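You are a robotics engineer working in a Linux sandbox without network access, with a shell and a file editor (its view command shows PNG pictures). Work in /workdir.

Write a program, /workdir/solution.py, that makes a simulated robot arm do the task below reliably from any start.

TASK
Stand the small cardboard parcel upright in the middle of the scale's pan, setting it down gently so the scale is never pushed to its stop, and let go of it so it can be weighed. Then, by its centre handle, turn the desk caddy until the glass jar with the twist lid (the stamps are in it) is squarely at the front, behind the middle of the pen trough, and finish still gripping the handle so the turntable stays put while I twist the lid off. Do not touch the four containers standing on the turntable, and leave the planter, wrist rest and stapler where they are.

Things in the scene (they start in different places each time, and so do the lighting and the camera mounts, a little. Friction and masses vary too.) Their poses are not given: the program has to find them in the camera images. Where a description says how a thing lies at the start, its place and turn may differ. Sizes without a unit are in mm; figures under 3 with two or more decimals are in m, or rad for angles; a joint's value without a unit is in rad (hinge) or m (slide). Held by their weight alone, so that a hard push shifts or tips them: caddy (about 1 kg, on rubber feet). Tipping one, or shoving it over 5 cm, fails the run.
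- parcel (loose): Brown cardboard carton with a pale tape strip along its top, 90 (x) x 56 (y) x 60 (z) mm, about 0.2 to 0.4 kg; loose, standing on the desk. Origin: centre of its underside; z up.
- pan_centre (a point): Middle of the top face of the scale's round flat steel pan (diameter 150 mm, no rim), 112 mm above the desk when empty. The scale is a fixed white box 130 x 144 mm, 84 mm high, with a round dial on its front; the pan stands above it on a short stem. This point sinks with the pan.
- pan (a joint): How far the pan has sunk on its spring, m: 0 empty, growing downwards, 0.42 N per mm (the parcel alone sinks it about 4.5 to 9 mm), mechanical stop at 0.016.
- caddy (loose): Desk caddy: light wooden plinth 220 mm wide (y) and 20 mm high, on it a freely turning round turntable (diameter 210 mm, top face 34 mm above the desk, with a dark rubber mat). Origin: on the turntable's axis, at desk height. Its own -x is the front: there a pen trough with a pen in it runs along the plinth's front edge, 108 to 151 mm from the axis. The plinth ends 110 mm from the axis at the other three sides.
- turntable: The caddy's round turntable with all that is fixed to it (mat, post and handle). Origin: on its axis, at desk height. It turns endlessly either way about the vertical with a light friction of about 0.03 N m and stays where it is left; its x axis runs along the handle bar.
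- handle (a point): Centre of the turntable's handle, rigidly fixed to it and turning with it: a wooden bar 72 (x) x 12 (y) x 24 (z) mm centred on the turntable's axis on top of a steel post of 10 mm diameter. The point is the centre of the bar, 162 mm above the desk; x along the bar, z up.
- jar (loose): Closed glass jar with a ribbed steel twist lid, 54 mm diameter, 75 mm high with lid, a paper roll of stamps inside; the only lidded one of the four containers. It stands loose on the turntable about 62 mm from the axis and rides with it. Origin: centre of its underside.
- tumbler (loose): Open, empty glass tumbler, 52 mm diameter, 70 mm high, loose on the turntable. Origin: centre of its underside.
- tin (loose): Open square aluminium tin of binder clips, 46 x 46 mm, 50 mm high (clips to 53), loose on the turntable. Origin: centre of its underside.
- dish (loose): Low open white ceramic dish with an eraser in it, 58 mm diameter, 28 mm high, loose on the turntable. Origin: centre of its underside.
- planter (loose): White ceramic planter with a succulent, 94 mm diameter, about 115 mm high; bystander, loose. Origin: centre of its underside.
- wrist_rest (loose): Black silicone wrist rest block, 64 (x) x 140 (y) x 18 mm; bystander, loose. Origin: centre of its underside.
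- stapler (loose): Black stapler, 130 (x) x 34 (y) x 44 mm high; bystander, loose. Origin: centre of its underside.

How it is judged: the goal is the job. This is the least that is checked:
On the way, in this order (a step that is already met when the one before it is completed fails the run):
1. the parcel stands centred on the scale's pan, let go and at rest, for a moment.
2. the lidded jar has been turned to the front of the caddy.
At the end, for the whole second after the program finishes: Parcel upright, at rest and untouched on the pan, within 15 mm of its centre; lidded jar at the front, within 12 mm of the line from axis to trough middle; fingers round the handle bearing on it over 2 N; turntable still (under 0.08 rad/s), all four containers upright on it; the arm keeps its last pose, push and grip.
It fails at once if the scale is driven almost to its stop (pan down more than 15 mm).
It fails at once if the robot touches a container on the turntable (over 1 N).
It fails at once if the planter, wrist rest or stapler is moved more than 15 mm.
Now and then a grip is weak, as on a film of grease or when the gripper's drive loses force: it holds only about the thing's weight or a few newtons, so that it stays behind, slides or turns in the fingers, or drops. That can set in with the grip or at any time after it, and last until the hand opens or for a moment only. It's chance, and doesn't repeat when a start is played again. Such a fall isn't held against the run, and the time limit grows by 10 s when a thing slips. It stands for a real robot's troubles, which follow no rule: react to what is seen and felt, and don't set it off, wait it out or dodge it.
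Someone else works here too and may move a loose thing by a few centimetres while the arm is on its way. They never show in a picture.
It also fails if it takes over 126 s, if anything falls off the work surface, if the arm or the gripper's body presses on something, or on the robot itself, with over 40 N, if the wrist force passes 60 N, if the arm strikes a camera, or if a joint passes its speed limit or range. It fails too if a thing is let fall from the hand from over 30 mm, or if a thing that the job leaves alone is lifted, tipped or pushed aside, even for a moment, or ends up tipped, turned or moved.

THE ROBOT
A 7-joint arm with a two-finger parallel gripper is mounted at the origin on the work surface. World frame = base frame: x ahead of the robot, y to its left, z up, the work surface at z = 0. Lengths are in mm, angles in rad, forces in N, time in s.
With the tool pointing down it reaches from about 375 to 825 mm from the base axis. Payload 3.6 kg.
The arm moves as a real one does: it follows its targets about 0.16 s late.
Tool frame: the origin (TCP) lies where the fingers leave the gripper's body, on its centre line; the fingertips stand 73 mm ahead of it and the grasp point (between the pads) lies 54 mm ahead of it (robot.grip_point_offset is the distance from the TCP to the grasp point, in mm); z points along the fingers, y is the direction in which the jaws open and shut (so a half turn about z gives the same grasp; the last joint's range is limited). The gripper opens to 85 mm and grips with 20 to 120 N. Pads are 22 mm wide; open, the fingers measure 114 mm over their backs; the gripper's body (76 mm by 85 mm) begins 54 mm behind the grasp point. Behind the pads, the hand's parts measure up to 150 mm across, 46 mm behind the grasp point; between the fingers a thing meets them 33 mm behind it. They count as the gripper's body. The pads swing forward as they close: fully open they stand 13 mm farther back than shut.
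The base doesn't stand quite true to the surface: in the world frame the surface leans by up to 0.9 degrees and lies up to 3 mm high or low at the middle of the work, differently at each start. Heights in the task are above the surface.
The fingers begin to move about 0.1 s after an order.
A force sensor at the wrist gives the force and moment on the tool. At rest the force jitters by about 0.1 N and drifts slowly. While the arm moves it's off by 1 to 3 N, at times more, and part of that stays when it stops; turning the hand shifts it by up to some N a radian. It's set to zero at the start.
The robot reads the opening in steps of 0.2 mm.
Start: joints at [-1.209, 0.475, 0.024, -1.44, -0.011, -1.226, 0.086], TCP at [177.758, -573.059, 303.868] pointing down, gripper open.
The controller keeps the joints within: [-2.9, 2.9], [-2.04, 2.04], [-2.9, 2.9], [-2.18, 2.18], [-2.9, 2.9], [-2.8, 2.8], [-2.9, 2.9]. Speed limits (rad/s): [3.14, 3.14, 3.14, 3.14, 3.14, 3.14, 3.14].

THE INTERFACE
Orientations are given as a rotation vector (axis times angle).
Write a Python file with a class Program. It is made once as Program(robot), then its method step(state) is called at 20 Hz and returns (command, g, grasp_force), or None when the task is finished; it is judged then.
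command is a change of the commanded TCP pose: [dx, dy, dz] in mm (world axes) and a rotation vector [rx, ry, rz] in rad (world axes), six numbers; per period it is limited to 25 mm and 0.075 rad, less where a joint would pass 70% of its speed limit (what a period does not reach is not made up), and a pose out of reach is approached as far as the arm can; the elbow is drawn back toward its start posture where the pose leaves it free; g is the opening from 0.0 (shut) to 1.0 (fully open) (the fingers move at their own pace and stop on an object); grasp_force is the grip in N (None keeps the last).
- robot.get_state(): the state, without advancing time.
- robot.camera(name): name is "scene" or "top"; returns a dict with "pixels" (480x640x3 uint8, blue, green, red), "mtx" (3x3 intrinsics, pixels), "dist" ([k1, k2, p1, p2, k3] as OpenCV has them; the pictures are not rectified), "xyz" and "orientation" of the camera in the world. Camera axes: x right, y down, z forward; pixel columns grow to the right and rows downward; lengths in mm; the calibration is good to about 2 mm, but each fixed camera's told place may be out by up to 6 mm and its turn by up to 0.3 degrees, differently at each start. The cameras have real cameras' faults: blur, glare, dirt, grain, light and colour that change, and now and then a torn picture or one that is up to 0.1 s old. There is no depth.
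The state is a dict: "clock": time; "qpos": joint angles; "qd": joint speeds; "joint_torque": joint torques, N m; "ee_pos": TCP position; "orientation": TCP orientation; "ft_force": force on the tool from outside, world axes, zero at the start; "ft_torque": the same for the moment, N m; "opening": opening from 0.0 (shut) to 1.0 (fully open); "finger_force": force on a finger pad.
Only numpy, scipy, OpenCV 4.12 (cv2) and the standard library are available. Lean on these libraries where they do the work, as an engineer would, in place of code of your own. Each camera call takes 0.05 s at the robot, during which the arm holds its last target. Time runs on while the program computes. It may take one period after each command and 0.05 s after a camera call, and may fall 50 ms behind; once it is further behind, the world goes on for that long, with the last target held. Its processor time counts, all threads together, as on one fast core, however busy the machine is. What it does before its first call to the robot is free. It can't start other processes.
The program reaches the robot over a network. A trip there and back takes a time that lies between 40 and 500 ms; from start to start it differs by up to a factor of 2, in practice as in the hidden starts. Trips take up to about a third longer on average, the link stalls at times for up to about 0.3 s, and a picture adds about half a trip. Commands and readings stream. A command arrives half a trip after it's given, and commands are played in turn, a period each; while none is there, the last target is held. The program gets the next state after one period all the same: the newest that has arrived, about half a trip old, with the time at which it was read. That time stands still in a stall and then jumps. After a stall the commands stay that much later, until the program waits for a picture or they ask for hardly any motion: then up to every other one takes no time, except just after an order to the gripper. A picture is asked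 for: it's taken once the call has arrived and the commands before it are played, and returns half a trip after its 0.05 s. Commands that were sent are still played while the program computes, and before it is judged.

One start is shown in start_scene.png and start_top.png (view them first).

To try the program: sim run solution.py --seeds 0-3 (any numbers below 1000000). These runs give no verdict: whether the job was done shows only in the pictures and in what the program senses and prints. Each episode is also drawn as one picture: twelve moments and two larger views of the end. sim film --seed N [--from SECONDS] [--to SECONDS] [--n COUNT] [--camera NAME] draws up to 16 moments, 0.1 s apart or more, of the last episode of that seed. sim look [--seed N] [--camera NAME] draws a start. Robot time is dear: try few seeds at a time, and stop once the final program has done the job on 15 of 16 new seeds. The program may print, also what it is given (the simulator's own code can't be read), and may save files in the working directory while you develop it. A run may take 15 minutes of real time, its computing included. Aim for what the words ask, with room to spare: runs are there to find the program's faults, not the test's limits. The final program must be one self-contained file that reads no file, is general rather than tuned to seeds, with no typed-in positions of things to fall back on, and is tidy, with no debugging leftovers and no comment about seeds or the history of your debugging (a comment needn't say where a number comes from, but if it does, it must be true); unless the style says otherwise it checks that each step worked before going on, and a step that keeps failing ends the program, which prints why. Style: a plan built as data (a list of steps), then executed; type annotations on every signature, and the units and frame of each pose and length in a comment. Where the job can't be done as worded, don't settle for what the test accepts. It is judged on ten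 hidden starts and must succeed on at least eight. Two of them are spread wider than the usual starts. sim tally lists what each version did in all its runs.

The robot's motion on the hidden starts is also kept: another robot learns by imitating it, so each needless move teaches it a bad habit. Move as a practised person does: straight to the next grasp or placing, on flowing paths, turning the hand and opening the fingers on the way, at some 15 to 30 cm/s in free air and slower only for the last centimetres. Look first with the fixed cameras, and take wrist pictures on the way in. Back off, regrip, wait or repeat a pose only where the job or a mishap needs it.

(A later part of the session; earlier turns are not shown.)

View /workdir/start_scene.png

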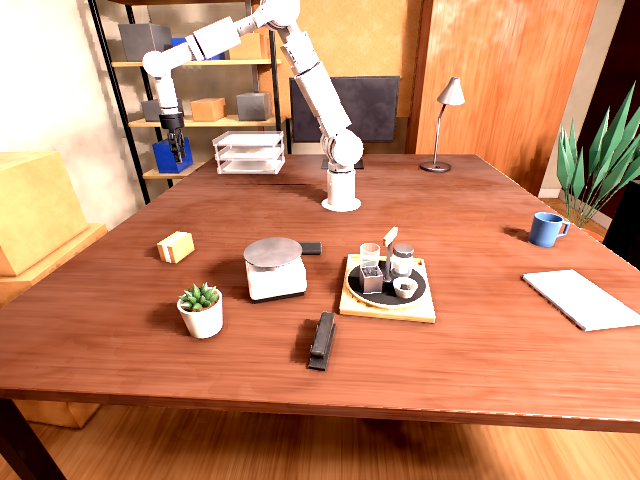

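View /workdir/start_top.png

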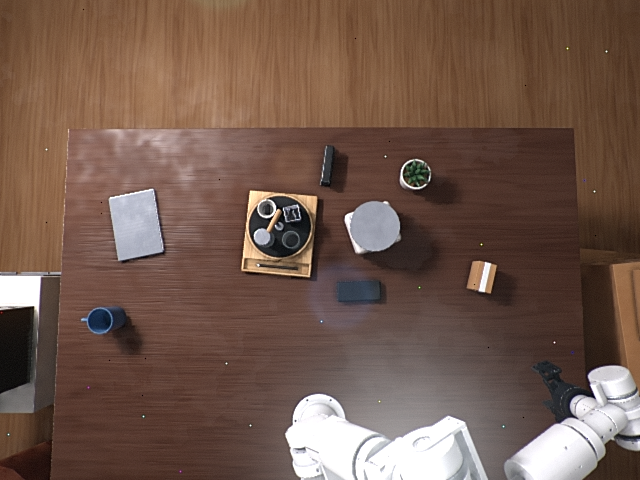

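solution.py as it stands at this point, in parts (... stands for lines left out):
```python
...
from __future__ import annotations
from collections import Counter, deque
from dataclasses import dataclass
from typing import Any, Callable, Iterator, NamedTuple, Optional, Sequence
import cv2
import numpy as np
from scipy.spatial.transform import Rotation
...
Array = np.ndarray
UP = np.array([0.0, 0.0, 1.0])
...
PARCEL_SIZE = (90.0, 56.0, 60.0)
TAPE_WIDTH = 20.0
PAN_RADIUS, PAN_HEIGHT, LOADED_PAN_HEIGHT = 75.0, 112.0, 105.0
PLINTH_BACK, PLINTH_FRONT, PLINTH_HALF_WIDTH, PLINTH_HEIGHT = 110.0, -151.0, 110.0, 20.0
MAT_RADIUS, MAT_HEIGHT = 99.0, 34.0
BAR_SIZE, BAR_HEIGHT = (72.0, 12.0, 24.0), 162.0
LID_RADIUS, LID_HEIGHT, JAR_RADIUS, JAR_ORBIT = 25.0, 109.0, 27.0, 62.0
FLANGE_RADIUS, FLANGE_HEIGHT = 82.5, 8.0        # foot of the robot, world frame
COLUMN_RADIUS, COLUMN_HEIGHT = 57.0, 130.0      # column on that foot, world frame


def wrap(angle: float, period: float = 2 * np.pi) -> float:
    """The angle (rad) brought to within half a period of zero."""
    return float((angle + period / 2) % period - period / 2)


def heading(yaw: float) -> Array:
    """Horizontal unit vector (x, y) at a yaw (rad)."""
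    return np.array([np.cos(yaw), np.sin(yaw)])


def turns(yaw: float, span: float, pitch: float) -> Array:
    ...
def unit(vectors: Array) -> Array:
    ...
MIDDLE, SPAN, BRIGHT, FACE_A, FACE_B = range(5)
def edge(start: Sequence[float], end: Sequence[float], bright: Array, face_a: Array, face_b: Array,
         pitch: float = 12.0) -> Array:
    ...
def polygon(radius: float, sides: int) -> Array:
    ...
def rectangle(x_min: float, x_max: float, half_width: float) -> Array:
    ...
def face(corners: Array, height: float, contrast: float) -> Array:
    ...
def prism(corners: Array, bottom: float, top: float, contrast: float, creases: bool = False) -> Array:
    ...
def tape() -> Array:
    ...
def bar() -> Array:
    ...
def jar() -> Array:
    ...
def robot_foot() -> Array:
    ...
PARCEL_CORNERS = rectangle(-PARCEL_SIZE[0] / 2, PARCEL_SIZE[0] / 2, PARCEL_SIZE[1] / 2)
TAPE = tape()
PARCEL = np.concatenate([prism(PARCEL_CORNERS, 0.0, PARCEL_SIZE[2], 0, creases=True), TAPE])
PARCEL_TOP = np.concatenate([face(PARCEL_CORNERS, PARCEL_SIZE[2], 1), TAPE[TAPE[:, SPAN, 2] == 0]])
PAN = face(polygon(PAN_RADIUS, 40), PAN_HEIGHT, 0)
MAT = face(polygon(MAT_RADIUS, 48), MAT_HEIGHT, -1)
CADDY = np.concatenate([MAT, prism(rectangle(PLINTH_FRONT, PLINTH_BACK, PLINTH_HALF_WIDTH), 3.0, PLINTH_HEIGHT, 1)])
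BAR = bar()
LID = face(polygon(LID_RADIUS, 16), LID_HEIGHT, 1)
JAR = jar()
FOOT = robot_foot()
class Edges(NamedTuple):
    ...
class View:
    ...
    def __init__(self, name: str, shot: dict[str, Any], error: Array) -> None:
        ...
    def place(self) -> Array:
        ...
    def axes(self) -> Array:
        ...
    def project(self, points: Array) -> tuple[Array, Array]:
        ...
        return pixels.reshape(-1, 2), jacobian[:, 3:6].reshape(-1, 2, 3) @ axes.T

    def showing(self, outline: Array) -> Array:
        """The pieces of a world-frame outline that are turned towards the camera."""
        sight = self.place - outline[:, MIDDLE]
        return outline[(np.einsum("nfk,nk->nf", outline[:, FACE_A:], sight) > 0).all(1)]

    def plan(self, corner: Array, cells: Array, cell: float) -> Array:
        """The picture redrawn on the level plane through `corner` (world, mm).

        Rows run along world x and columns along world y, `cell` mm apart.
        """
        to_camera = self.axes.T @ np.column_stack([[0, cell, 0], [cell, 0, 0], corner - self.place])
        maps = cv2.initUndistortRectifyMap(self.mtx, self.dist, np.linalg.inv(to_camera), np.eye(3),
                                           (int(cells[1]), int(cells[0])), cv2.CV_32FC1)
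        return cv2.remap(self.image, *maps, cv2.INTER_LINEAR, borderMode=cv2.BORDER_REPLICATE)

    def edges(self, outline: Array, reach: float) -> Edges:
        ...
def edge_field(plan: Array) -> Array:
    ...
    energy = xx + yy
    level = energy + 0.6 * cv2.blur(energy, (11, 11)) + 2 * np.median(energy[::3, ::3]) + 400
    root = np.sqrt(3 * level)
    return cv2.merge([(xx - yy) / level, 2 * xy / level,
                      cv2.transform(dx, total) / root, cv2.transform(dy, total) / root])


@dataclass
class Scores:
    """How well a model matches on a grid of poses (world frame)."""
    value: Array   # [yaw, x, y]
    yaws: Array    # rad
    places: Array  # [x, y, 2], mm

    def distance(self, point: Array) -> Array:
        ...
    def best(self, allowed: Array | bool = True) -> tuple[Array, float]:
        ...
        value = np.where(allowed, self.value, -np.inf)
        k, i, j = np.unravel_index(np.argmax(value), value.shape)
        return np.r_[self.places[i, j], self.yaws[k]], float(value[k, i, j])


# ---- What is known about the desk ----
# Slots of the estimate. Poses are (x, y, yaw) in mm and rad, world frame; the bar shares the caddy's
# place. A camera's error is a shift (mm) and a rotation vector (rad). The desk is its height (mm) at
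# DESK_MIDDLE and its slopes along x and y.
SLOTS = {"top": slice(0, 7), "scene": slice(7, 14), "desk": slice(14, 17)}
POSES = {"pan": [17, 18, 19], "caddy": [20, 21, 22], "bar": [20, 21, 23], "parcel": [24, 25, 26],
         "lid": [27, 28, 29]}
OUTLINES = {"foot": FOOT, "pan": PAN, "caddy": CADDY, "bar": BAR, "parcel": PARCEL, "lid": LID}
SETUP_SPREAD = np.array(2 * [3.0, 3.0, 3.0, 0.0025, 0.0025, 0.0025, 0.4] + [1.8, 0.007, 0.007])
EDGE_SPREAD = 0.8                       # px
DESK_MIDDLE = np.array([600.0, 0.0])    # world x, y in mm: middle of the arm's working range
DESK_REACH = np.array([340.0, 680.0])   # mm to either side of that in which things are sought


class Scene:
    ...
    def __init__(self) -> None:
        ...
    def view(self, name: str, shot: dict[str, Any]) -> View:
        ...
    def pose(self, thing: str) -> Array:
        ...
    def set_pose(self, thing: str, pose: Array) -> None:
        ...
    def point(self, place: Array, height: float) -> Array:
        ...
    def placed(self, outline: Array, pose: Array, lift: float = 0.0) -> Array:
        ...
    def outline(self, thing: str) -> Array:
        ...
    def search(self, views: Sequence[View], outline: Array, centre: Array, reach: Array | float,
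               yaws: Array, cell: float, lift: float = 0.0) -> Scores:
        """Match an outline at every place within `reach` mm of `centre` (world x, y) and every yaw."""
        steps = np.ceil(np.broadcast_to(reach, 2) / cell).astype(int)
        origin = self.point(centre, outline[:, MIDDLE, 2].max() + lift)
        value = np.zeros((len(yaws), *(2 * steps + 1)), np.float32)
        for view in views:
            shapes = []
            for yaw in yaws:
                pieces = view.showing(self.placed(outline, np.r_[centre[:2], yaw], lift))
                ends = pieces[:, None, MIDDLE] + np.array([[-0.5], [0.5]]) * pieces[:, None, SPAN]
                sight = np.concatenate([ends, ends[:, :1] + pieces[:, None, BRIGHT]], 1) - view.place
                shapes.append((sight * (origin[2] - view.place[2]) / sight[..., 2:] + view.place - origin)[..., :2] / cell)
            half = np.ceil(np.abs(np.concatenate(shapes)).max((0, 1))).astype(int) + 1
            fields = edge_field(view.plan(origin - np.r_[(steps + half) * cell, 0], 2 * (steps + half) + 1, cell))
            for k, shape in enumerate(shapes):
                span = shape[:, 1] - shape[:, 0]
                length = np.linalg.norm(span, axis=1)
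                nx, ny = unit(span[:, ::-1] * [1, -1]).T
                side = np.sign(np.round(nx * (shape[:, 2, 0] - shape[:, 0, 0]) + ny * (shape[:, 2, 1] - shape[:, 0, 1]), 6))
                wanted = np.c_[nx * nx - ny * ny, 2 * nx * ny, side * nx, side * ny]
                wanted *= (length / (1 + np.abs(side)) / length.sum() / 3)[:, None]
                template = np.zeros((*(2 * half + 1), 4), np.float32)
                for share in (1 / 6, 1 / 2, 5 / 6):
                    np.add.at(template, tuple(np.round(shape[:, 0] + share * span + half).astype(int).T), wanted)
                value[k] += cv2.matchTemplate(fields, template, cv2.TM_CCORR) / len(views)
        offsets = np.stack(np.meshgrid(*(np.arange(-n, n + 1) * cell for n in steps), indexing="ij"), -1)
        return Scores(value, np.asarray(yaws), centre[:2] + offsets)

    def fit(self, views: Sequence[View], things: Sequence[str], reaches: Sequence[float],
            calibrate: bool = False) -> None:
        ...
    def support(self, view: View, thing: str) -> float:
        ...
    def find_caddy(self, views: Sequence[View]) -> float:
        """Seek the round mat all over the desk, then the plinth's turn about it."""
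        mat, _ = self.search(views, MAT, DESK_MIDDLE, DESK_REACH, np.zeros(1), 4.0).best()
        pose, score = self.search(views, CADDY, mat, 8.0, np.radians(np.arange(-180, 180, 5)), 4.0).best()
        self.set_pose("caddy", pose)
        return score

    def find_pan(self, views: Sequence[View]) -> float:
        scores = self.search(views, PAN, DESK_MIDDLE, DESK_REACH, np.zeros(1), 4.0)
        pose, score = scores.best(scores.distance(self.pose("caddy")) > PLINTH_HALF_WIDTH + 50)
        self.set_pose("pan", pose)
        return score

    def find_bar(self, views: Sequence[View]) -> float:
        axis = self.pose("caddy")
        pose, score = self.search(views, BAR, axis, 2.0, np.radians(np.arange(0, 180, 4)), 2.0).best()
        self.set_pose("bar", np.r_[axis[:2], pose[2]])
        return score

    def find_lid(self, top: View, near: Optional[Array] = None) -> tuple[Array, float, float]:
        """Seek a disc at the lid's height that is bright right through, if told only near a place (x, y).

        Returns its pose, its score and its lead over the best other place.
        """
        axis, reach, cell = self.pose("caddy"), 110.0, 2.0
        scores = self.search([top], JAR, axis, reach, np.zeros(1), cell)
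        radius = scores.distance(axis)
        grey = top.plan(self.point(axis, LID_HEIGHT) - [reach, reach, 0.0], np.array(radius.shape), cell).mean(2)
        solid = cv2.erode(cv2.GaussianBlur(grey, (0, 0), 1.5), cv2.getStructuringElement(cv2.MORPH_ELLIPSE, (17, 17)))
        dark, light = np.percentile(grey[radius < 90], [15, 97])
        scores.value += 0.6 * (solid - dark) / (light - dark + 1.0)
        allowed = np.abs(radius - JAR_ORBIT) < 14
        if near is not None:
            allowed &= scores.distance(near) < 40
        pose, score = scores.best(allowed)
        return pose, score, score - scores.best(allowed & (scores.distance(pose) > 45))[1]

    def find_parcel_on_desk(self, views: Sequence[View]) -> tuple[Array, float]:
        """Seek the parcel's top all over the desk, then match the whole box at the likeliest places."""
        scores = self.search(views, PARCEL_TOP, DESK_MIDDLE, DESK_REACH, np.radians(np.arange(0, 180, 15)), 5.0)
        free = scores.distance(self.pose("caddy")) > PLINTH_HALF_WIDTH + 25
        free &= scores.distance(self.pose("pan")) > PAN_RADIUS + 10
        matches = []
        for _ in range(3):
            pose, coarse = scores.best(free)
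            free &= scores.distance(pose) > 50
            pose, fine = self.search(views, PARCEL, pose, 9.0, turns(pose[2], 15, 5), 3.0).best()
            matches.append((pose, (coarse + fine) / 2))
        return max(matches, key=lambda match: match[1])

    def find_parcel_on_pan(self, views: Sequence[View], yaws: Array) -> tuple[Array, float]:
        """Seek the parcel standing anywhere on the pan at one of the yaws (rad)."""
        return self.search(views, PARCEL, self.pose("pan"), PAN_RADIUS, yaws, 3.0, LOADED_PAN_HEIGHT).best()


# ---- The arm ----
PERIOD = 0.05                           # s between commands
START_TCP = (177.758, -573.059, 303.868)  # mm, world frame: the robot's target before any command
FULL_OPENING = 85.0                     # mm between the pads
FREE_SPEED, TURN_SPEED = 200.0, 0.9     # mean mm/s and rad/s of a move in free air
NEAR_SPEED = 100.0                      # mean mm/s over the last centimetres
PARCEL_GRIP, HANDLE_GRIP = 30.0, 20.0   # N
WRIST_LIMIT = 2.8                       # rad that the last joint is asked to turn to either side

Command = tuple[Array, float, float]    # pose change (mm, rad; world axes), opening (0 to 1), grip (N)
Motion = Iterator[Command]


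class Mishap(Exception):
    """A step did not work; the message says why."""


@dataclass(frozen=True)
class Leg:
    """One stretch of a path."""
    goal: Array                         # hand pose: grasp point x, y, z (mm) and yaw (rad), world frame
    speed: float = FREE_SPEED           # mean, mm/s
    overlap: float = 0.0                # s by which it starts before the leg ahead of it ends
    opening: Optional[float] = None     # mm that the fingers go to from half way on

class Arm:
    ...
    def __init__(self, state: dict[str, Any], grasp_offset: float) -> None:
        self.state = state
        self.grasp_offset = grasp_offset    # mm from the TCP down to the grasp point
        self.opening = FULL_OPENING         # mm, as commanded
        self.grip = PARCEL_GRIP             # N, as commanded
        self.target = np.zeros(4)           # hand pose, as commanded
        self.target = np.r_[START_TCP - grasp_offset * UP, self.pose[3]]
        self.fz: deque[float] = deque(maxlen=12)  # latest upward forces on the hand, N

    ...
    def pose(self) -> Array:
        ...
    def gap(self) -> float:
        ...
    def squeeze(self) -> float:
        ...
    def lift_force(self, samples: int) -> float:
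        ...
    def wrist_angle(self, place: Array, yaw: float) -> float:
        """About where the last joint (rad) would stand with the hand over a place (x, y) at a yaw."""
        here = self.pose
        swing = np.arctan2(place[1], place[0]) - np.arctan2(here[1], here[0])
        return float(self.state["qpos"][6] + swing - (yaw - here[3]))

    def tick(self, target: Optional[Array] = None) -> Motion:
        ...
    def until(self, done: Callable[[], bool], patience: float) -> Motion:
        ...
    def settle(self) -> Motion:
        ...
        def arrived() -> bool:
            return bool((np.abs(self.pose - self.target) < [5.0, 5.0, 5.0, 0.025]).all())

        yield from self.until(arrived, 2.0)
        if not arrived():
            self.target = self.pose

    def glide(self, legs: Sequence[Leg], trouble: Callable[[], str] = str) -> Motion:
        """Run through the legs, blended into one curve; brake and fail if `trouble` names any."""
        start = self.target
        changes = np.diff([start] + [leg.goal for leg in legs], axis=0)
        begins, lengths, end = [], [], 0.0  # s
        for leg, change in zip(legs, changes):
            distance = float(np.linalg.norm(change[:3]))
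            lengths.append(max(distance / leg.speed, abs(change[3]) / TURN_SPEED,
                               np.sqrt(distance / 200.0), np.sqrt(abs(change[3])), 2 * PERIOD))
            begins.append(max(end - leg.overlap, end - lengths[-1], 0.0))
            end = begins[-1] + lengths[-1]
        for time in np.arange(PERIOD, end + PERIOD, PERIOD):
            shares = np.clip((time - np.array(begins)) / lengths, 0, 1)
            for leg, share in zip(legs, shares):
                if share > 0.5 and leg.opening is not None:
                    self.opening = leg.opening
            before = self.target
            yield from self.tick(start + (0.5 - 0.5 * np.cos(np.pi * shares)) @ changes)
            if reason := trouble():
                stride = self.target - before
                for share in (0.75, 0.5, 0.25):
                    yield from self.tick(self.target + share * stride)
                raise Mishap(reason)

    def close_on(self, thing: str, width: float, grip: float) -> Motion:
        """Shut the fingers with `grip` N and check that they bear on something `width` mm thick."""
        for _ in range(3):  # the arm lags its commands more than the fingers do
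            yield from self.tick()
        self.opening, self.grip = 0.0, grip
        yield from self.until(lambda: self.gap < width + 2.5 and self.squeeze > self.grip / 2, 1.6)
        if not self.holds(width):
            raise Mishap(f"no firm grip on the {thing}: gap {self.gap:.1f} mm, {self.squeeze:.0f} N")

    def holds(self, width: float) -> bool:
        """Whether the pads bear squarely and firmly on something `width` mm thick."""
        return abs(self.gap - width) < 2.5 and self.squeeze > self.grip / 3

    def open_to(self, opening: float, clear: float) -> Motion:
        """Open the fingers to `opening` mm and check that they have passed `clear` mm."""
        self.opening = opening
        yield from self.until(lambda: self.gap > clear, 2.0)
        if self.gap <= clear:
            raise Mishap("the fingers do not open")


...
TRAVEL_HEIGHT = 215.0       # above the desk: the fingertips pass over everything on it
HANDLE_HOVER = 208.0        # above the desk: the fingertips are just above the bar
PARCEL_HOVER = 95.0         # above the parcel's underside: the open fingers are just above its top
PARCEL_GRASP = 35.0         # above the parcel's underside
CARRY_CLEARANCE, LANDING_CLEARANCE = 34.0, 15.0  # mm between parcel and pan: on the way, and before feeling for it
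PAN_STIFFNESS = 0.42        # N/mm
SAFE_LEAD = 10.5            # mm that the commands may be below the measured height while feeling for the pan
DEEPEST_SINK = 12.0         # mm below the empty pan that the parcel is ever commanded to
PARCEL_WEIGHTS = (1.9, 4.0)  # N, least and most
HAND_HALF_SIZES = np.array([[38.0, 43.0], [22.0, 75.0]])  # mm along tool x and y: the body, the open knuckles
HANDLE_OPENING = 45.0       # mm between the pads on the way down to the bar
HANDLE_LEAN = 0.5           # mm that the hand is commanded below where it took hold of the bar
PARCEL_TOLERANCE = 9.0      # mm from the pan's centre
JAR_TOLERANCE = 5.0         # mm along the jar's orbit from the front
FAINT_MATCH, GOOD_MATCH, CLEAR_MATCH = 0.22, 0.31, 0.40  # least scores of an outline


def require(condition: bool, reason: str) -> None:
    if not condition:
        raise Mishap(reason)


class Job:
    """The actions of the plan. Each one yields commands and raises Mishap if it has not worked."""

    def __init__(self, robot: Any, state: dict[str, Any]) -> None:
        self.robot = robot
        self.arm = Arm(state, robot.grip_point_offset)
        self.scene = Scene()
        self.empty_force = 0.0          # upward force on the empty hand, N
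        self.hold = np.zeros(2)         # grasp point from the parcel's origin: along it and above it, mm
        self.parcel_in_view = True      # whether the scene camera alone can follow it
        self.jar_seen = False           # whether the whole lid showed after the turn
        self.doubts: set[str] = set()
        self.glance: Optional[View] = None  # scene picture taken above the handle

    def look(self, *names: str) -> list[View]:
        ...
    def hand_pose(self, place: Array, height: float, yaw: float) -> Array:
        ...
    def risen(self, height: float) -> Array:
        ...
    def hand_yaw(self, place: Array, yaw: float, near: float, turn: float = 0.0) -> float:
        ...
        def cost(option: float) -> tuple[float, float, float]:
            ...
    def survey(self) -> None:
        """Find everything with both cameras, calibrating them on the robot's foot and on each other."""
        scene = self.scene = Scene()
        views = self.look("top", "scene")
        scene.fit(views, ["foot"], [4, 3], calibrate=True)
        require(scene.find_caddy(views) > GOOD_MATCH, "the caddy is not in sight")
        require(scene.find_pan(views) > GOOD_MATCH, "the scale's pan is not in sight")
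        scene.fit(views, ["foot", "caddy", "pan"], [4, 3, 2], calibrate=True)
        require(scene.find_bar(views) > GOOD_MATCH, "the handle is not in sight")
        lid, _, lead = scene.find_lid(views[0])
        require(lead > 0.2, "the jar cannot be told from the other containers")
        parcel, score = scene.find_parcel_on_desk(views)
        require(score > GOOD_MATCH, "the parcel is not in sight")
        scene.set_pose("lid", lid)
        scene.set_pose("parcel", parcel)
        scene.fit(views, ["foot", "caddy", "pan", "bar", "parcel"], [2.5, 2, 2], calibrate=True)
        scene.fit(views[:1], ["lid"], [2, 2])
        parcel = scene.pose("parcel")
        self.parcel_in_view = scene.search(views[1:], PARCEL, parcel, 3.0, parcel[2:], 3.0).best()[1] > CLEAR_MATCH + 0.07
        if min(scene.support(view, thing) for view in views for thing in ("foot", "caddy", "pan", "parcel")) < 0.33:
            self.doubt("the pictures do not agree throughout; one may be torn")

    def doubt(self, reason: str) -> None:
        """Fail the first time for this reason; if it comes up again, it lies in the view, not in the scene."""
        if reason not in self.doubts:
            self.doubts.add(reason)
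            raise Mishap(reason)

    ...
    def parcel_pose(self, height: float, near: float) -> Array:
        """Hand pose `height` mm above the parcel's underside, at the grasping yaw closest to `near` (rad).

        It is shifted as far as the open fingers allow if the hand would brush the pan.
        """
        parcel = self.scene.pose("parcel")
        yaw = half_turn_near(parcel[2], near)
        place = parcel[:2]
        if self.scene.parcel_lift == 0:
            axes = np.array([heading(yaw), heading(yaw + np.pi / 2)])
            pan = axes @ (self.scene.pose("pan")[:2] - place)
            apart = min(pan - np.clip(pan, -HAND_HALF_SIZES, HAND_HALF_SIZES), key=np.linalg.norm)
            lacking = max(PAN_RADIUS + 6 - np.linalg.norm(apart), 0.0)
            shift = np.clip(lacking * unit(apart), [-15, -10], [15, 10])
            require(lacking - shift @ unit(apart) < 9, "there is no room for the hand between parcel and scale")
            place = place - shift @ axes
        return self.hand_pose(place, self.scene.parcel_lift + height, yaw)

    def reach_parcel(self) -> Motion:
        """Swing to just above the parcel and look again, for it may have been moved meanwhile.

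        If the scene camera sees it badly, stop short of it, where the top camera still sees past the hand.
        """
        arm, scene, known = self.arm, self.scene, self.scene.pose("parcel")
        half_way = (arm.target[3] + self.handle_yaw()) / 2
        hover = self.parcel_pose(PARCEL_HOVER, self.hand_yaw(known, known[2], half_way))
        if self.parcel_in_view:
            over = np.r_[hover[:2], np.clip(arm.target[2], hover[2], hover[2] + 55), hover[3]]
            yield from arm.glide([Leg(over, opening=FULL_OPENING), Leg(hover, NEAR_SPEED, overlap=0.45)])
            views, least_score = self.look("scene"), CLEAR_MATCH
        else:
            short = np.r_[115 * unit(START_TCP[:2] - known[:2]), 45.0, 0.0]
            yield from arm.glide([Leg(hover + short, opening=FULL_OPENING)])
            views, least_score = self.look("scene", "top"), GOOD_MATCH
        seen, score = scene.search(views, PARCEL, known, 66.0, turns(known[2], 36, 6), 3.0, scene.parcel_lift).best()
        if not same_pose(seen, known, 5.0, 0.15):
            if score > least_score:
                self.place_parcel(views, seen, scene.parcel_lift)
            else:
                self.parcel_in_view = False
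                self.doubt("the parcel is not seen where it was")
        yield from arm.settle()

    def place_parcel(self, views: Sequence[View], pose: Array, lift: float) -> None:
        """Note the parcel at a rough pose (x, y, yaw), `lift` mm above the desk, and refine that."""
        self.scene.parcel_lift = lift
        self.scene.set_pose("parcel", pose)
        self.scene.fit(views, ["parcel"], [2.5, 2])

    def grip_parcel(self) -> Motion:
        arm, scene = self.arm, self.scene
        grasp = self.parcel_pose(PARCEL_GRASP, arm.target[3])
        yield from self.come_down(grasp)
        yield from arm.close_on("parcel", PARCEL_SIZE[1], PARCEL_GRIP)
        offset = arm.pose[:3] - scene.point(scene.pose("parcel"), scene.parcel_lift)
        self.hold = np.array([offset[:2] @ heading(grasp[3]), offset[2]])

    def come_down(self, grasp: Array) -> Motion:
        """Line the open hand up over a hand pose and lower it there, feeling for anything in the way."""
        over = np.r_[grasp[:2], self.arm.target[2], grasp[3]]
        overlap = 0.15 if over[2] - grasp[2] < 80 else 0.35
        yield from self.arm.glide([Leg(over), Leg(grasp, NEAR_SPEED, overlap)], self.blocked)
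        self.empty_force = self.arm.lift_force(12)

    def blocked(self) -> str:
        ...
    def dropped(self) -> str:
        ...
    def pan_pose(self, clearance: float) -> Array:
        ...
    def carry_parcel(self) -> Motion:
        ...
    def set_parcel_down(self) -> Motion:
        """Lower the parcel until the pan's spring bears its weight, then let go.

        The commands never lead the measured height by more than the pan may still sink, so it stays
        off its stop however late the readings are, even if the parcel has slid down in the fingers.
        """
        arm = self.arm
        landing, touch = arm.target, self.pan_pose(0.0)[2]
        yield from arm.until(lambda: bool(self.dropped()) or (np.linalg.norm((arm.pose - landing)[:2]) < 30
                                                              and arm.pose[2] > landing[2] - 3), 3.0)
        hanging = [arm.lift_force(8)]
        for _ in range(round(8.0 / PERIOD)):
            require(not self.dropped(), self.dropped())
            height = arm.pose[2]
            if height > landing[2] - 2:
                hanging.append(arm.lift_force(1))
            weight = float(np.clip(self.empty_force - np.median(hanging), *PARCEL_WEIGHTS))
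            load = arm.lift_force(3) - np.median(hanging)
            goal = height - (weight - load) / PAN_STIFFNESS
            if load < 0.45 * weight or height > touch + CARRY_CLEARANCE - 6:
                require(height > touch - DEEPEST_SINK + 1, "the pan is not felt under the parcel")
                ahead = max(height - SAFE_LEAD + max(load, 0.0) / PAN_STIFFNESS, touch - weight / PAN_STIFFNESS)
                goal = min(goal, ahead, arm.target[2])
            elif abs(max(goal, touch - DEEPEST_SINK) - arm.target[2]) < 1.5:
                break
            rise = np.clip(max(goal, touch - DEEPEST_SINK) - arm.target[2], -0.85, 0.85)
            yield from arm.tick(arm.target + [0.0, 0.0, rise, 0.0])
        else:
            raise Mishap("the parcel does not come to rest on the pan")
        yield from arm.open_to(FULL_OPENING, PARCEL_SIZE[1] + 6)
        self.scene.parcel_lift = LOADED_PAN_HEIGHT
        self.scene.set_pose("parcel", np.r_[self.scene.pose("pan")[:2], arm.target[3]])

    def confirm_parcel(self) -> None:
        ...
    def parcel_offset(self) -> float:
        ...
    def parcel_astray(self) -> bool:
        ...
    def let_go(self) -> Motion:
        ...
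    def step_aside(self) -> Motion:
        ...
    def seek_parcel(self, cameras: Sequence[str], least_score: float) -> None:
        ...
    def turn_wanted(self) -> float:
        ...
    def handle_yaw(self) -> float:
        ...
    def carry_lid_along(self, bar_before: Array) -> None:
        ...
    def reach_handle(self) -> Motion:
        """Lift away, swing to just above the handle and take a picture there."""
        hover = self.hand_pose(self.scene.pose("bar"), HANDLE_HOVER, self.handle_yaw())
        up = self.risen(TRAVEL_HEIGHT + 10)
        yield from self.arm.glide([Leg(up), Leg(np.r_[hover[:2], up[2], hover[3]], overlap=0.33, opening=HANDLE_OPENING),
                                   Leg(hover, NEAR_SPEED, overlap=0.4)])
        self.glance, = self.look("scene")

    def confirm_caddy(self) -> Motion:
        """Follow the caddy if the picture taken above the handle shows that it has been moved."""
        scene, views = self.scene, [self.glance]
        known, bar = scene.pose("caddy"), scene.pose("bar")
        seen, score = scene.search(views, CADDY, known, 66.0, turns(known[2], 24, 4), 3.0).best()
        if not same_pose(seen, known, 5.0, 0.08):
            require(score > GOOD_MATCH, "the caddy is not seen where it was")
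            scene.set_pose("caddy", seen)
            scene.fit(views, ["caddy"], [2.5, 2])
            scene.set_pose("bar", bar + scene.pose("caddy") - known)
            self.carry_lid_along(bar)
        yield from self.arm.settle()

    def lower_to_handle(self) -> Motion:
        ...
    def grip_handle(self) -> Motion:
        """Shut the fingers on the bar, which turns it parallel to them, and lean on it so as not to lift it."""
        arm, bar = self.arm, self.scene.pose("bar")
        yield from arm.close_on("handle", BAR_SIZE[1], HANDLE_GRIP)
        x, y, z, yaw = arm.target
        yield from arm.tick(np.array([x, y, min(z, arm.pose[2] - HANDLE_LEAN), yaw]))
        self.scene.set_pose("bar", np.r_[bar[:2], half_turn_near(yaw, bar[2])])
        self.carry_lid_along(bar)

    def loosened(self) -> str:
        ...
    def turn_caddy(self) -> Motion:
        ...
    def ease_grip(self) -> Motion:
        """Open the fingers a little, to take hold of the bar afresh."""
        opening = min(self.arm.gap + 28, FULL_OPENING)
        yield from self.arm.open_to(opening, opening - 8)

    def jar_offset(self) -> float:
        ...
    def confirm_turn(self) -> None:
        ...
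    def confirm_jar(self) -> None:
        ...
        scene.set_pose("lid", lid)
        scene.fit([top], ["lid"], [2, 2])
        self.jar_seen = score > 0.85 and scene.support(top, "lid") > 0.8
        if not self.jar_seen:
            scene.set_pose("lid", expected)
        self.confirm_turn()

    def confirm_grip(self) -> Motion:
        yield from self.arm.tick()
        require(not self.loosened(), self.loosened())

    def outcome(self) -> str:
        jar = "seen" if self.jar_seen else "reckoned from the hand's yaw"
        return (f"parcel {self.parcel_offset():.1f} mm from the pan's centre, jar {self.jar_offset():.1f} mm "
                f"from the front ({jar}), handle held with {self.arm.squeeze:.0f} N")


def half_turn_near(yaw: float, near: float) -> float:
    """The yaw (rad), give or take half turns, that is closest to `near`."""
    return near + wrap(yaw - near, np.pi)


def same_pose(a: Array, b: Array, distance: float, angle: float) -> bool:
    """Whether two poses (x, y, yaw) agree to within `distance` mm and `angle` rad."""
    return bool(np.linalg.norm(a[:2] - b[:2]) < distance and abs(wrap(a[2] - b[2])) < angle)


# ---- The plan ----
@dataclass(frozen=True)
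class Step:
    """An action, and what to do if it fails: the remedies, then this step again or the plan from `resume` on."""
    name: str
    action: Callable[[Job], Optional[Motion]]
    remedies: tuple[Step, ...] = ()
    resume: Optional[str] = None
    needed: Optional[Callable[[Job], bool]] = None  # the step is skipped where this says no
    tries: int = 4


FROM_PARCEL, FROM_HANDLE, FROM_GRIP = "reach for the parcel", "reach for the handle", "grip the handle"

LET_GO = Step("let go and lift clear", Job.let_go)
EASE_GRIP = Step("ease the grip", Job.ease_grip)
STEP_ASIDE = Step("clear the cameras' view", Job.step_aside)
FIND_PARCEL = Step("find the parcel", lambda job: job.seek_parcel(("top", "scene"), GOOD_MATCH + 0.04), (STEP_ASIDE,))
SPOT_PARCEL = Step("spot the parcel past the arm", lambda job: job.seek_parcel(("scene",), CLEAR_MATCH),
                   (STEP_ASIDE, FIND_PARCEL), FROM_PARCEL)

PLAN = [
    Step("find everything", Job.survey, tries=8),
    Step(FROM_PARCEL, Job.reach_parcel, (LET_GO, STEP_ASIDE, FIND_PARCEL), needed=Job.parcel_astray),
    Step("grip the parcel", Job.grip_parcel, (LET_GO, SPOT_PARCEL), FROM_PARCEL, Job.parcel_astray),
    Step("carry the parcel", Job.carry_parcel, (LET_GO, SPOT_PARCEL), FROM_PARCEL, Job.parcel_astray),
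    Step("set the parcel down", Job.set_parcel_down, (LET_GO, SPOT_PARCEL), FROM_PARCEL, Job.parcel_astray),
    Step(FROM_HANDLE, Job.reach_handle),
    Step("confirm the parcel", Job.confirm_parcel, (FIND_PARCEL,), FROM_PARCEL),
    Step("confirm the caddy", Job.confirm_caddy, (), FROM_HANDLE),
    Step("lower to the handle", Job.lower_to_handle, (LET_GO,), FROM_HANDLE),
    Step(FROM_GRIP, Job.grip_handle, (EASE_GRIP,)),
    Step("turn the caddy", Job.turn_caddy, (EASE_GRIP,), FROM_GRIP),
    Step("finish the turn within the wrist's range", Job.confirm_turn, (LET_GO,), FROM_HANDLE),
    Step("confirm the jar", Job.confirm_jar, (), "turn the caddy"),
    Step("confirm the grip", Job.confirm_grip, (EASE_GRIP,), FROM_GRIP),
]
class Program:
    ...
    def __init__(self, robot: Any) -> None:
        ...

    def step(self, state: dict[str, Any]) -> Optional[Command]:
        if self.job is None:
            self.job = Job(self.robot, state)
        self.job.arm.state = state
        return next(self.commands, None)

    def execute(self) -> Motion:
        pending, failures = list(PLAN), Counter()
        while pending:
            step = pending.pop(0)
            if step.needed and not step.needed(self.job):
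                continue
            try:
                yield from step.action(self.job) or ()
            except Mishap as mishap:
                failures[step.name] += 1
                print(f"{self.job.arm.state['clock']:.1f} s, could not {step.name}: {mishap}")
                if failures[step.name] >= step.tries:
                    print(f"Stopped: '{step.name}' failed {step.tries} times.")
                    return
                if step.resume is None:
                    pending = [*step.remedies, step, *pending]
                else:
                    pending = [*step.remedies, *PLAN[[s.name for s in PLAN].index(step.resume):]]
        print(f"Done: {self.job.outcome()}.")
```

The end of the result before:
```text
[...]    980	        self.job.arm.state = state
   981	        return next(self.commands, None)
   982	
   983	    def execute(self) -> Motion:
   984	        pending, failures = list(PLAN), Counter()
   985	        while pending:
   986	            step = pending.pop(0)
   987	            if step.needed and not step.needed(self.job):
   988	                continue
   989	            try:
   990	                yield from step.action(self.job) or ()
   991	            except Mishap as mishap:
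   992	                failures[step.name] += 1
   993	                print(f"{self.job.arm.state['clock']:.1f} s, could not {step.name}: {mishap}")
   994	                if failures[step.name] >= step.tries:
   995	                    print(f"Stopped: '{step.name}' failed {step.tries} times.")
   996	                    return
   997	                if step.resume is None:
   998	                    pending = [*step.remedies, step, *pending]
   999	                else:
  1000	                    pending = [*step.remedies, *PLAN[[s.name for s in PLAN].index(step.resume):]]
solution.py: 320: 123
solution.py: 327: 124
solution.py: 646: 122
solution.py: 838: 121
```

```bash
cd /workdir; python3 - <<'E'
s=open('solution.py').read()
def rep(a,b):
    global s
    assert s.count(a)==1,a
    s=s.replace(a,b)
def between(a,b,new):
    global s
    i=s.index(a);j=s.index(b,i);s=s[:i]+new+s[j:]
# helpers together
i=s.index("def half_turn_near");j=s.index("# ---- The plan");helpers=s[i:j];s=s[:i]+s[j:]
rep("def heading(",helpers.replace("(x, y, yaw) agree","(x, y, yaw; world frame) agree")+"def heading(")
rep('"""Horizontal unit vector (x, y) at a yaw (rad)."""','"""Level unit vector (x, y) at a yaw (rad), or one column for each of several yaws."""')
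rep("def heading(yaw: float)","def heading(yaw: float | Array)")
# search split up
between("            shapes = []","        offsets = np.stack",'''            shapes = [view.cast(self.placed(outline, np.r_[centre[:2], yaw], lift), origin) / cell for yaw in yaws]
            half = np.ceil(np.abs(np.concatenate(shapes)).max((0, 1))).astype(int) + 1
            field = edge_field(view.plan(origin - np.r_[(steps + half) * cell, 0], 2 * (steps + half) + 1, cell))
            for k, shape in enumerate(shapes):
                value[k] += cv2.matchTemplate(field, edge_template(shape, half), cv2.TM_CCORR) / len(views)
''')
rep('''    def plan(self''','''    def cast(self, outline: Array, origin: Array) -> Array:
        """A world-frame outline as the camera sees it against the level plane through `origin` (world, mm).

        Gives x, y (mm from `origin`) of each piece's start, its end and a point on the start's brighter side.
        """
        pieces = self.showing(outline)
        start = pieces[:, MIDDLE] - pieces[:, SPAN] / 2
        sight = np.stack([start, start + pieces[:, SPAN], start + pieces[:, BRIGHT]], 1) - self.place
        return (sight * (origin[2] - self.place[2]) / sight[..., 2:] + self.place - origin)[..., :2]

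    def plan(self''')
rep('''@dataclass
class Scores''','''def edge_template(shape: Array, half: Array) -> Array:
    """The edge field that a cast outline (in cells) would give, reaching `half` cells from its middle."""
    start, span, bright = shape[:, 0], shape[:, 1] - shape[:, 0], shape[:, 2] - shape[:, 0]
    length = np.linalg.norm(span, axis=1)
    nx, ny = unit(span[:, ::-1] * [1, -1]).T
    side = np.sign(np.round(nx * bright[:, 0] + ny * bright[:, 1], 6))
    wanted = np.c_[nx * nx - ny * ny, 2 * nx * ny, side * nx, side * ny]
    wanted *= (length / (1 + np.abs(side)) / length.sum() / 3)[:, None]
    template = np.zeros((*(2 * half + 1), 4), np.float32)
    for share in (1 / 6, 1 / 2, 5 / 6):
        np.add.at(template, tuple(np.round(start + share * span + half).astype(int).T), wanted)
    return template


@dataclass
class Scores''')
import re
s=re.sub(r"self.error = error  #[^\n]*","self.error = error  # this camera's slot of the Scene's estimate",s)
between("# place. A camera's error","SLOTS =","""# place. A camera's error is a shift (mm) and a rotation vector (rad) in world axes, and how far bright
# areas bloom in its picture (px). The desk is its height (mm) at DESK_MIDDLE and its slopes along x and y.
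""")
rep("SETUP_SPREAD = ","# Expected size of the errors of the two cameras and of the desk's plane, slot by slot.\nSETUP_SPREAD = ")
rep('''(world x, y) and every yaw."""''','''(world x, y) and every yaw (rad).

        The places are `cell` mm apart, and the thing stands `lift` mm above the desk.
        """''')
rep('''then the plinth's turn about it."""''','''then the plinth's turn about it. Returns the score."""''')
rep('''    def find_pan(self, views: Sequence[View]) -> float:
''','''    def find_pan(self, views: Sequence[View]) -> float:
        """Seek the pan's rim all over the desk. Returns the score."""
''')
rep('''    def find_bar(self, views: Sequence[View]) -> float:
''','''    def find_bar(self, views: Sequence[View]) -> float:
        """Seek the bar's yaw on the caddy's axis. Returns the score."""
''')
rep('''"""Seek a disc at the lid's height that is bright right through, if told only near a place (x, y).

        Returns its pose, its score''','''"""Seek the container whose top is bright right through, all round the turntable or `near` a place.

        Returns its pose (world frame, mm), its score''')
rep('''at the likeliest places."""''','''at the likeliest places.

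        Returns its pose (x, y in mm, yaw in rad, world frame) and score.
        """''')
rep('''at one of the yaws (rad)."""''','''at one of the yaws (rad). Returns as above."""''')
rep('''trouble: Callable[[], str] = str)''','''trouble: Optional[Callable[[], str]] = None)''')
rep("if reason := trouble():","if trouble and (reason := trouble()):")
rep("        self.target = np.zeros(4)           # hand pose, as commanded\n        self.target = np.r_[START_TCP - grasp_offset * UP, self.pose[3]]\n",
"""        x_axis = Rotation.from_rotvec(state["orientation"]).apply([1.0, 0.0, 0.0])
        self.target = np.r_[START_TCP - grasp_offset * UP, np.arctan2(x_axis[1], x_axis[0])]  # commanded hand pose
""")
rep("place (x, y) at a yaw.\"\"\"\n        here","world x, y (mm) at a yaw.\"\"\"\n        here")
rep("with the hand over a world x, y","with the hand over world x, y")
# require() next to Mishap
i=s.index("def require(");j=s.index("class Job");req=s[i:j];s=s[:i]+s[j:]
rep("@dataclass(frozen=True)\nclass Leg",req+"@dataclass(frozen=True)\nclass Leg")
between("    def close_on","    def open_to",'''    def close_on(self, width: float, grip: float) -> Motion:
        """Shut the fingers with `grip` N and check that they stop on something `width` mm thick."""
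        for _ in range(3):  # the arm lags its commands more than the fingers do
            yield from self.tick()
        self.opening, self.grip = 0.0, grip
        yield from self.until(lambda: self.gap < width + GAP_TOLERANCE, 2.0)
        if self.squeeze < grip / 2:
            yield from self.until(lambda: self.squeeze > grip / 2, 0.3)
        require(abs(self.gap - width) < GAP_TOLERANCE, f"the fingers stand {self.gap:.1f} mm apart")

    def holds(self, width: float) -> bool:
        """Whether the pads bear squarely and firmly on something `width` mm thick."""
        return abs(self.gap - width) < GAP_TOLERANCE and self.squeeze > self.grip / 3

''')
rep("FREE_SPEED, TURN_SPEED =","GAP_TOLERANCE = 2.5                     # mm that the gap may differ from the width of what is held\nFREE_SPEED, TURN_SPEED =")
rep('''        if self.gap <= clear:
            raise Mishap("the fingers do not open")''','''        require(self.gap > clear, "the fingers do not open")''')
rep('close_on("handle", BAR_SIZE[1], HANDLE_GRIP)\n','close_on(BAR_SIZE[1], HANDLE_GRIP)\n        require(not self.loosened(), self.loosened())\n')
between("    def grip_parcel","    def come_down",'''    def lower_to_parcel(self) -> Motion:
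        yield from self.come_down(self.parcel_pose(PARCEL_GRASP, self.arm.target[3]))

    def grip_parcel(self) -> Motion:
        """Shut the fingers on the parcel and note where on it they have it."""
        arm, scene = self.arm, self.scene
        yield from arm.close_on(PARCEL_SIZE[1], PARCEL_GRIP)
        offset = arm.pose[:3] - scene.point(scene.pose("parcel"), scene.parcel_lift)  # world frame, mm
        self.hold = np.array([offset[:2] @ heading(arm.target[3]), offset[2]])

    def confirm_parcel_grip(self) -> None:
        require(self.arm.holds(PARCEL_SIZE[1]), f"the pads press with only {self.arm.squeeze:.0f} N")

''')
rep('"""The actions of the plan. Each one yields commands and raises Mishap if it has not worked."""','''"""The actions of the plan. One that moves yields commands; any raises Mishap if it has not worked.

    Poses of things are (x, y, yaw) and hand poses (x, y, z, yaw), in mm and rad, in the world frame.
    """''')
rep("self.doubts: set[str] = set()","self.doubts: set[str] = set()   # reasons for which a second look has been taken")
rep('require(scene.find_caddy(views) > GOOD_MATCH, "the caddy is not in sight")','self.expect("caddy", scene.find_caddy(views))')
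rep('''require(scene.find_pan(views) > GOOD_MATCH, "the scale's pan is not in sight")''','self.expect("pan", scene.find_pan(views))')
rep('require(scene.find_bar(views) > GOOD_MATCH, "the handle is not in sight")','self.expect("handle", scene.find_bar(views))')
rep('require(score > GOOD_MATCH, "the parcel is not in sight")','self.expect("parcel", score)')
rep('require(lead > 0.2, ','require(lead > 0.12, ')
rep('''        self.parcel_in_view = scene.search(views[1:], PARCEL, parcel, 3.0, parcel[2:], 3.0).best()[1] > CLEAR_MATCH + 0.07
''','''        _, score = scene.search(views[1:], PARCEL, parcel, 3.0, parcel[2:], 3.0).best()
        self.parcel_in_view = score > CLEAR_MATCH + 0.07
''')
rep('''    def doubt(self''','''    def expect(self, thing: str, score: float) -> None:
        """Fail if a thing's score says that it has not been found, and look twice if it is low."""
        require(score > FAINT_MATCH, f"the {thing} is not in sight")
        if score < GOOD_MATCH:
            self.doubt(f"the {thing} shows only faintly")

    def doubt(self''')
rep('"""Fail the first time for this reason; if it comes up again, it lies in the view, not in the scene."""','"""Fail once for this reason, to get new pictures; if those say the same, go on with what is known."""')
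rep('''        if not same_pose(seen, known, 5.0, 0.08):
            require(score > GOOD_MATCH, "the caddy is not seen where it was")
            scene.set_pose("caddy", seen)
            scene.fit(views, ["caddy"], [2.5, 2])
            scene.set_pose("bar", bar + scene.pose("caddy") - known)
            self.carry_lid_along(bar)
''','''        if not same_pose(seen, known, 5.0, 0.08):
            if score > GOOD_MATCH:
                scene.set_pose("caddy", seen)
                scene.fit(views, ["caddy"], [2.5, 2])
                scene.set_pose("bar", bar + scene.pose("caddy") - known)
                self.carry_lid_along(bar)
            else:
                self.doubt("the caddy is not seen where it was")
''')
rep('''        yield from self.arm.glide([Leg(up), Leg(np.r_[hover[:2], up[2], hover[3]], overlap=0.33, opening=HANDLE_OPENING),
''','''        over = np.r_[hover[:2], up[2], hover[3]]
        yield from self.arm.glide([Leg(up), Leg(over, overlap=0.33, opening=HANDLE_OPENING),
''')
rep("take hold of the bar afresh","take hold afresh")
rep("def confirm_grip(","def confirm_handle_grip(")
rep('''        landing, touch = arm.target, self.pan_pose(0.0)[2]
        yield from arm.until(lambda: bool(self.dropped()) or (np.linalg.norm((arm.pose - landing)[:2]) < 30
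                                                              and arm.pose[2] > landing[2] - 3), 3.0)
        hanging = [arm.lift_force(8)]
''','''        landing = arm.target
        touch = self.pan_pose(0.0)[2]  # world z (mm) of the grasp point as the parcel meets the pan

        def over_pan() -> bool:
            return np.linalg.norm((arm.pose - landing)[:2]) < 30 and arm.pose[2] > landing[2] - 3

        yield from arm.until(lambda: over_pan() or bool(self.dropped()), 3.0)
        hanging = [arm.lift_force(8)]  # N, while the parcel hangs free
''')
rep("            goal = height - (weight - load) / PAN_STIFFNESS\n            if load < 0.45 * weight or height > touch + CARRY_CLEARANCE - 6:\n","            goal = height - (weight - load) / PAN_STIFFNESS  # where the spring would bear it all\n            if load < 0.45 * weight or height > touch + CARRY_CLEARANCE - 6:  # no sure contact yet\n")
rep("            pan = axes @ (self.scene.pose(\"pan\")[:2] - place)\n","            pan = axes @ (self.scene.pose(\"pan\")[:2] - place)  # mm, along the parcel and across it\n")
rep("45.0, 0.0]\n","45.0, 0.0]  # mm back and up, world axes\n")
between('FROM_PARCEL, FROM_HANDLE, FROM_GRIP =','class Program','''FROM_PARCEL, FROM_HANDLE = "reach for the parcel", "reach for the handle"

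LET_GO = Step("let go and lift clear", Job.let_go)
EASE_GRIP = Step("ease the grip", Job.ease_grip)
STEP_ASIDE = Step("clear the cameras' view", Job.step_aside)
FIND_PARCEL = Step("find the parcel", lambda job: job.seek_parcel(("top", "scene"), GOOD_MATCH), (STEP_ASIDE,))
SPOT_PARCEL = Step("spot the parcel past the arm", lambda job: job.seek_parcel(("scene",), CLEAR_MATCH),
                   (STEP_ASIDE, FIND_PARCEL), FROM_PARCEL)

PLAN = [
    Step("find everything", Job.survey, tries=8),
    Step(FROM_PARCEL, Job.reach_parcel, (LET_GO, STEP_ASIDE, FIND_PARCEL), needed=Job.parcel_astray),
    Step("lower to the parcel", Job.lower_to_parcel, (LET_GO, SPOT_PARCEL), FROM_PARCEL, Job.parcel_astray),
    Step("grip the parcel", Job.grip_parcel, (LET_GO, SPOT_PARCEL), FROM_PARCEL, Job.parcel_astray),
    Step("confirm the grip on the parcel", Job.confirm_parcel_grip, (EASE_GRIP,), "grip the parcel", Job.parcel_astray),
    Step("carry the parcel", Job.carry_parcel, (LET_GO, SPOT_PARCEL), FROM_PARCEL, Job.parcel_astray),
    Step("set the parcel down", Job.set_parcel_down, (LET_GO, SPOT_PARCEL), FROM_PARCEL, Job.parcel_astray),
    Step(FROM_HANDLE, Job.reach_handle),
    Step("confirm the parcel", Job.confirm_parcel, (FIND_PARCEL,), FROM_PARCEL),
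    Step("confirm the caddy", Job.confirm_caddy, (), FROM_HANDLE),
    Step("lower to the handle", Job.lower_to_handle, (LET_GO,), FROM_HANDLE),
    Step("grip the handle", Job.grip_handle, (EASE_GRIP,)),
    Step("turn the caddy", Job.turn_caddy, (EASE_GRIP,), "grip the handle"),
    Step("finish the turn within the wrist's range", Job.confirm_turn, (LET_GO,), FROM_HANDLE),
    Step("confirm the jar", Job.confirm_jar, (), "turn the caddy"),
    Step("confirm the grip on the handle", Job.confirm_handle_grip, (EASE_GRIP,), "grip the handle"),
]


''')
rep('''    def execute(self) -> Motion:
''','''    def execute(self) -> Motion:
        """Work through the plan; a step that keeps failing ends the program."""
''')
rep("""failed {step.tries} times.")""","""failed {step.tries} times ({mishap}).")""")
open('solution.py','w').write(s)
E
awk 'length>120{print FILENAME": "FNR": "length}' solution.py; cp solution.py vis.py; OMP_NUM_THREADS=1 python3 tv.py | head -3
python3 - <<'E'
import pickle,numpy as np
for s in (8,9,10,11,12,13,14,15,18,19):
    L=pickle.load(open(f'/workdir/data/r{s}.pkl','rb'))['st']
    I=[i for i,l in enumerate(L) if l[3].startswith('set the')];G=[i for i,l in enumerate(L) if l[3].startswith('grip the parcel')]
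    m=lambda J,k:np.median([L[i][0][k] for i in J],0);J=I[18:30];d=m(J,'ft_torque')-m(G[5:20],'ft_torque');y=L[I[0]][2][3]
    print(s,'COM along mm %.1f'%(1000*(d[:2]@[-np.sin(y),np.cos(y)])/-m(J,'ft_force')[2]),end='; ')
E
echo; time sim run solution.py --seeds 100-103
```

```text
0 0.95s [0.62 0.57 0.53 0.95 0.52 0.46] sup [0.64 0.81 0.92 0.75 0.64 0.77]
1 0.99s [0.63 0.53 0.59 1.31 0.83 0.54] sup [0.67 0.81 0.98 0.65 0.81 0.98]
2 0.99s [0.58 0.6  0.48 1.04 0.71 0.49] sup [0.66 0.83 0.95 0.78 0.71 0.77]
8 COM along mm -0.9; 9 COM along mm -6.1; 10 COM along mm 3.8; 11 COM along mm 6.3; 12 COM along mm -1.3; 13 COM along mm -1.5; 14 COM along mm -2.7; 15 COM along mm 1.0; 18 COM along mm 5.2; 19 COM along mm -3.0; 
seed 100: ran (20.52 s, 0.89 s of it while the program computed)
  peaks (forces smoothed over 0.04 s; joint_speed as a share of its limit): {'wrist_N': 24.62, 'joint_speed': 0.37}
  printed:
    Done: parcel 2.3 mm from the pan's centre, jar 0.0 mm from the front (reckoned from the hand's yaw), handle held with 26 N.
seed 101: ran (24.34 s, 0.85 s of it while the program computed)
  peaks (forces smoothed over 0.04 s; joint_speed as a share of its limit): {'wrist_N': 11.12, 'joint_speed': 0.41}
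  printed:
    Done: parcel 4.2 mm from the pan's centre, jar 0.0 mm from the front (seen), handle held with 27 N.
seed 102: ran (17.61 s, 0.87 s of it while the program computed)
  peaks (forces smoothed over 0.04 s; joint_speed as a share of its limit): {'wrist_N': 11.21, 'joint_speed': 0.33}; upsets: ['parcel was moved 26 mm at 3.3 s']
  printed:
    Done: parcel 2.6 mm from the pan's centre, jar 1.5 mm from the front (seen), handle held with 21 N.
seed 103: ran (22.45 s, 0.57 s of it while the program computed)
  peaks (forces smoothed over 0.04 s; joint_speed as a share of its limit): {'wrist_N': 17.01, 'joint_speed': 0.52}; upsets: ['parcel was moved 18 mm at 3.3 s']
  printed:
    Done: parcel 2.6 mm from the pan's centre, jar 0.6 mm from the front (seen), handle held with 25 N.
seed 100 drawn, picture: /workdir/pics/film_51_100.png
seed 101 drawn, picture: /workdir/pics/film_51_101.png
seed 102 drawn, picture: /workdir/pics/film_51_102.png
seed 103 drawn, picture: /workdir/pics/film_51_103.png
4 run

real	0m30.498s
user	0m0.031s
sys	0m0.008s
```

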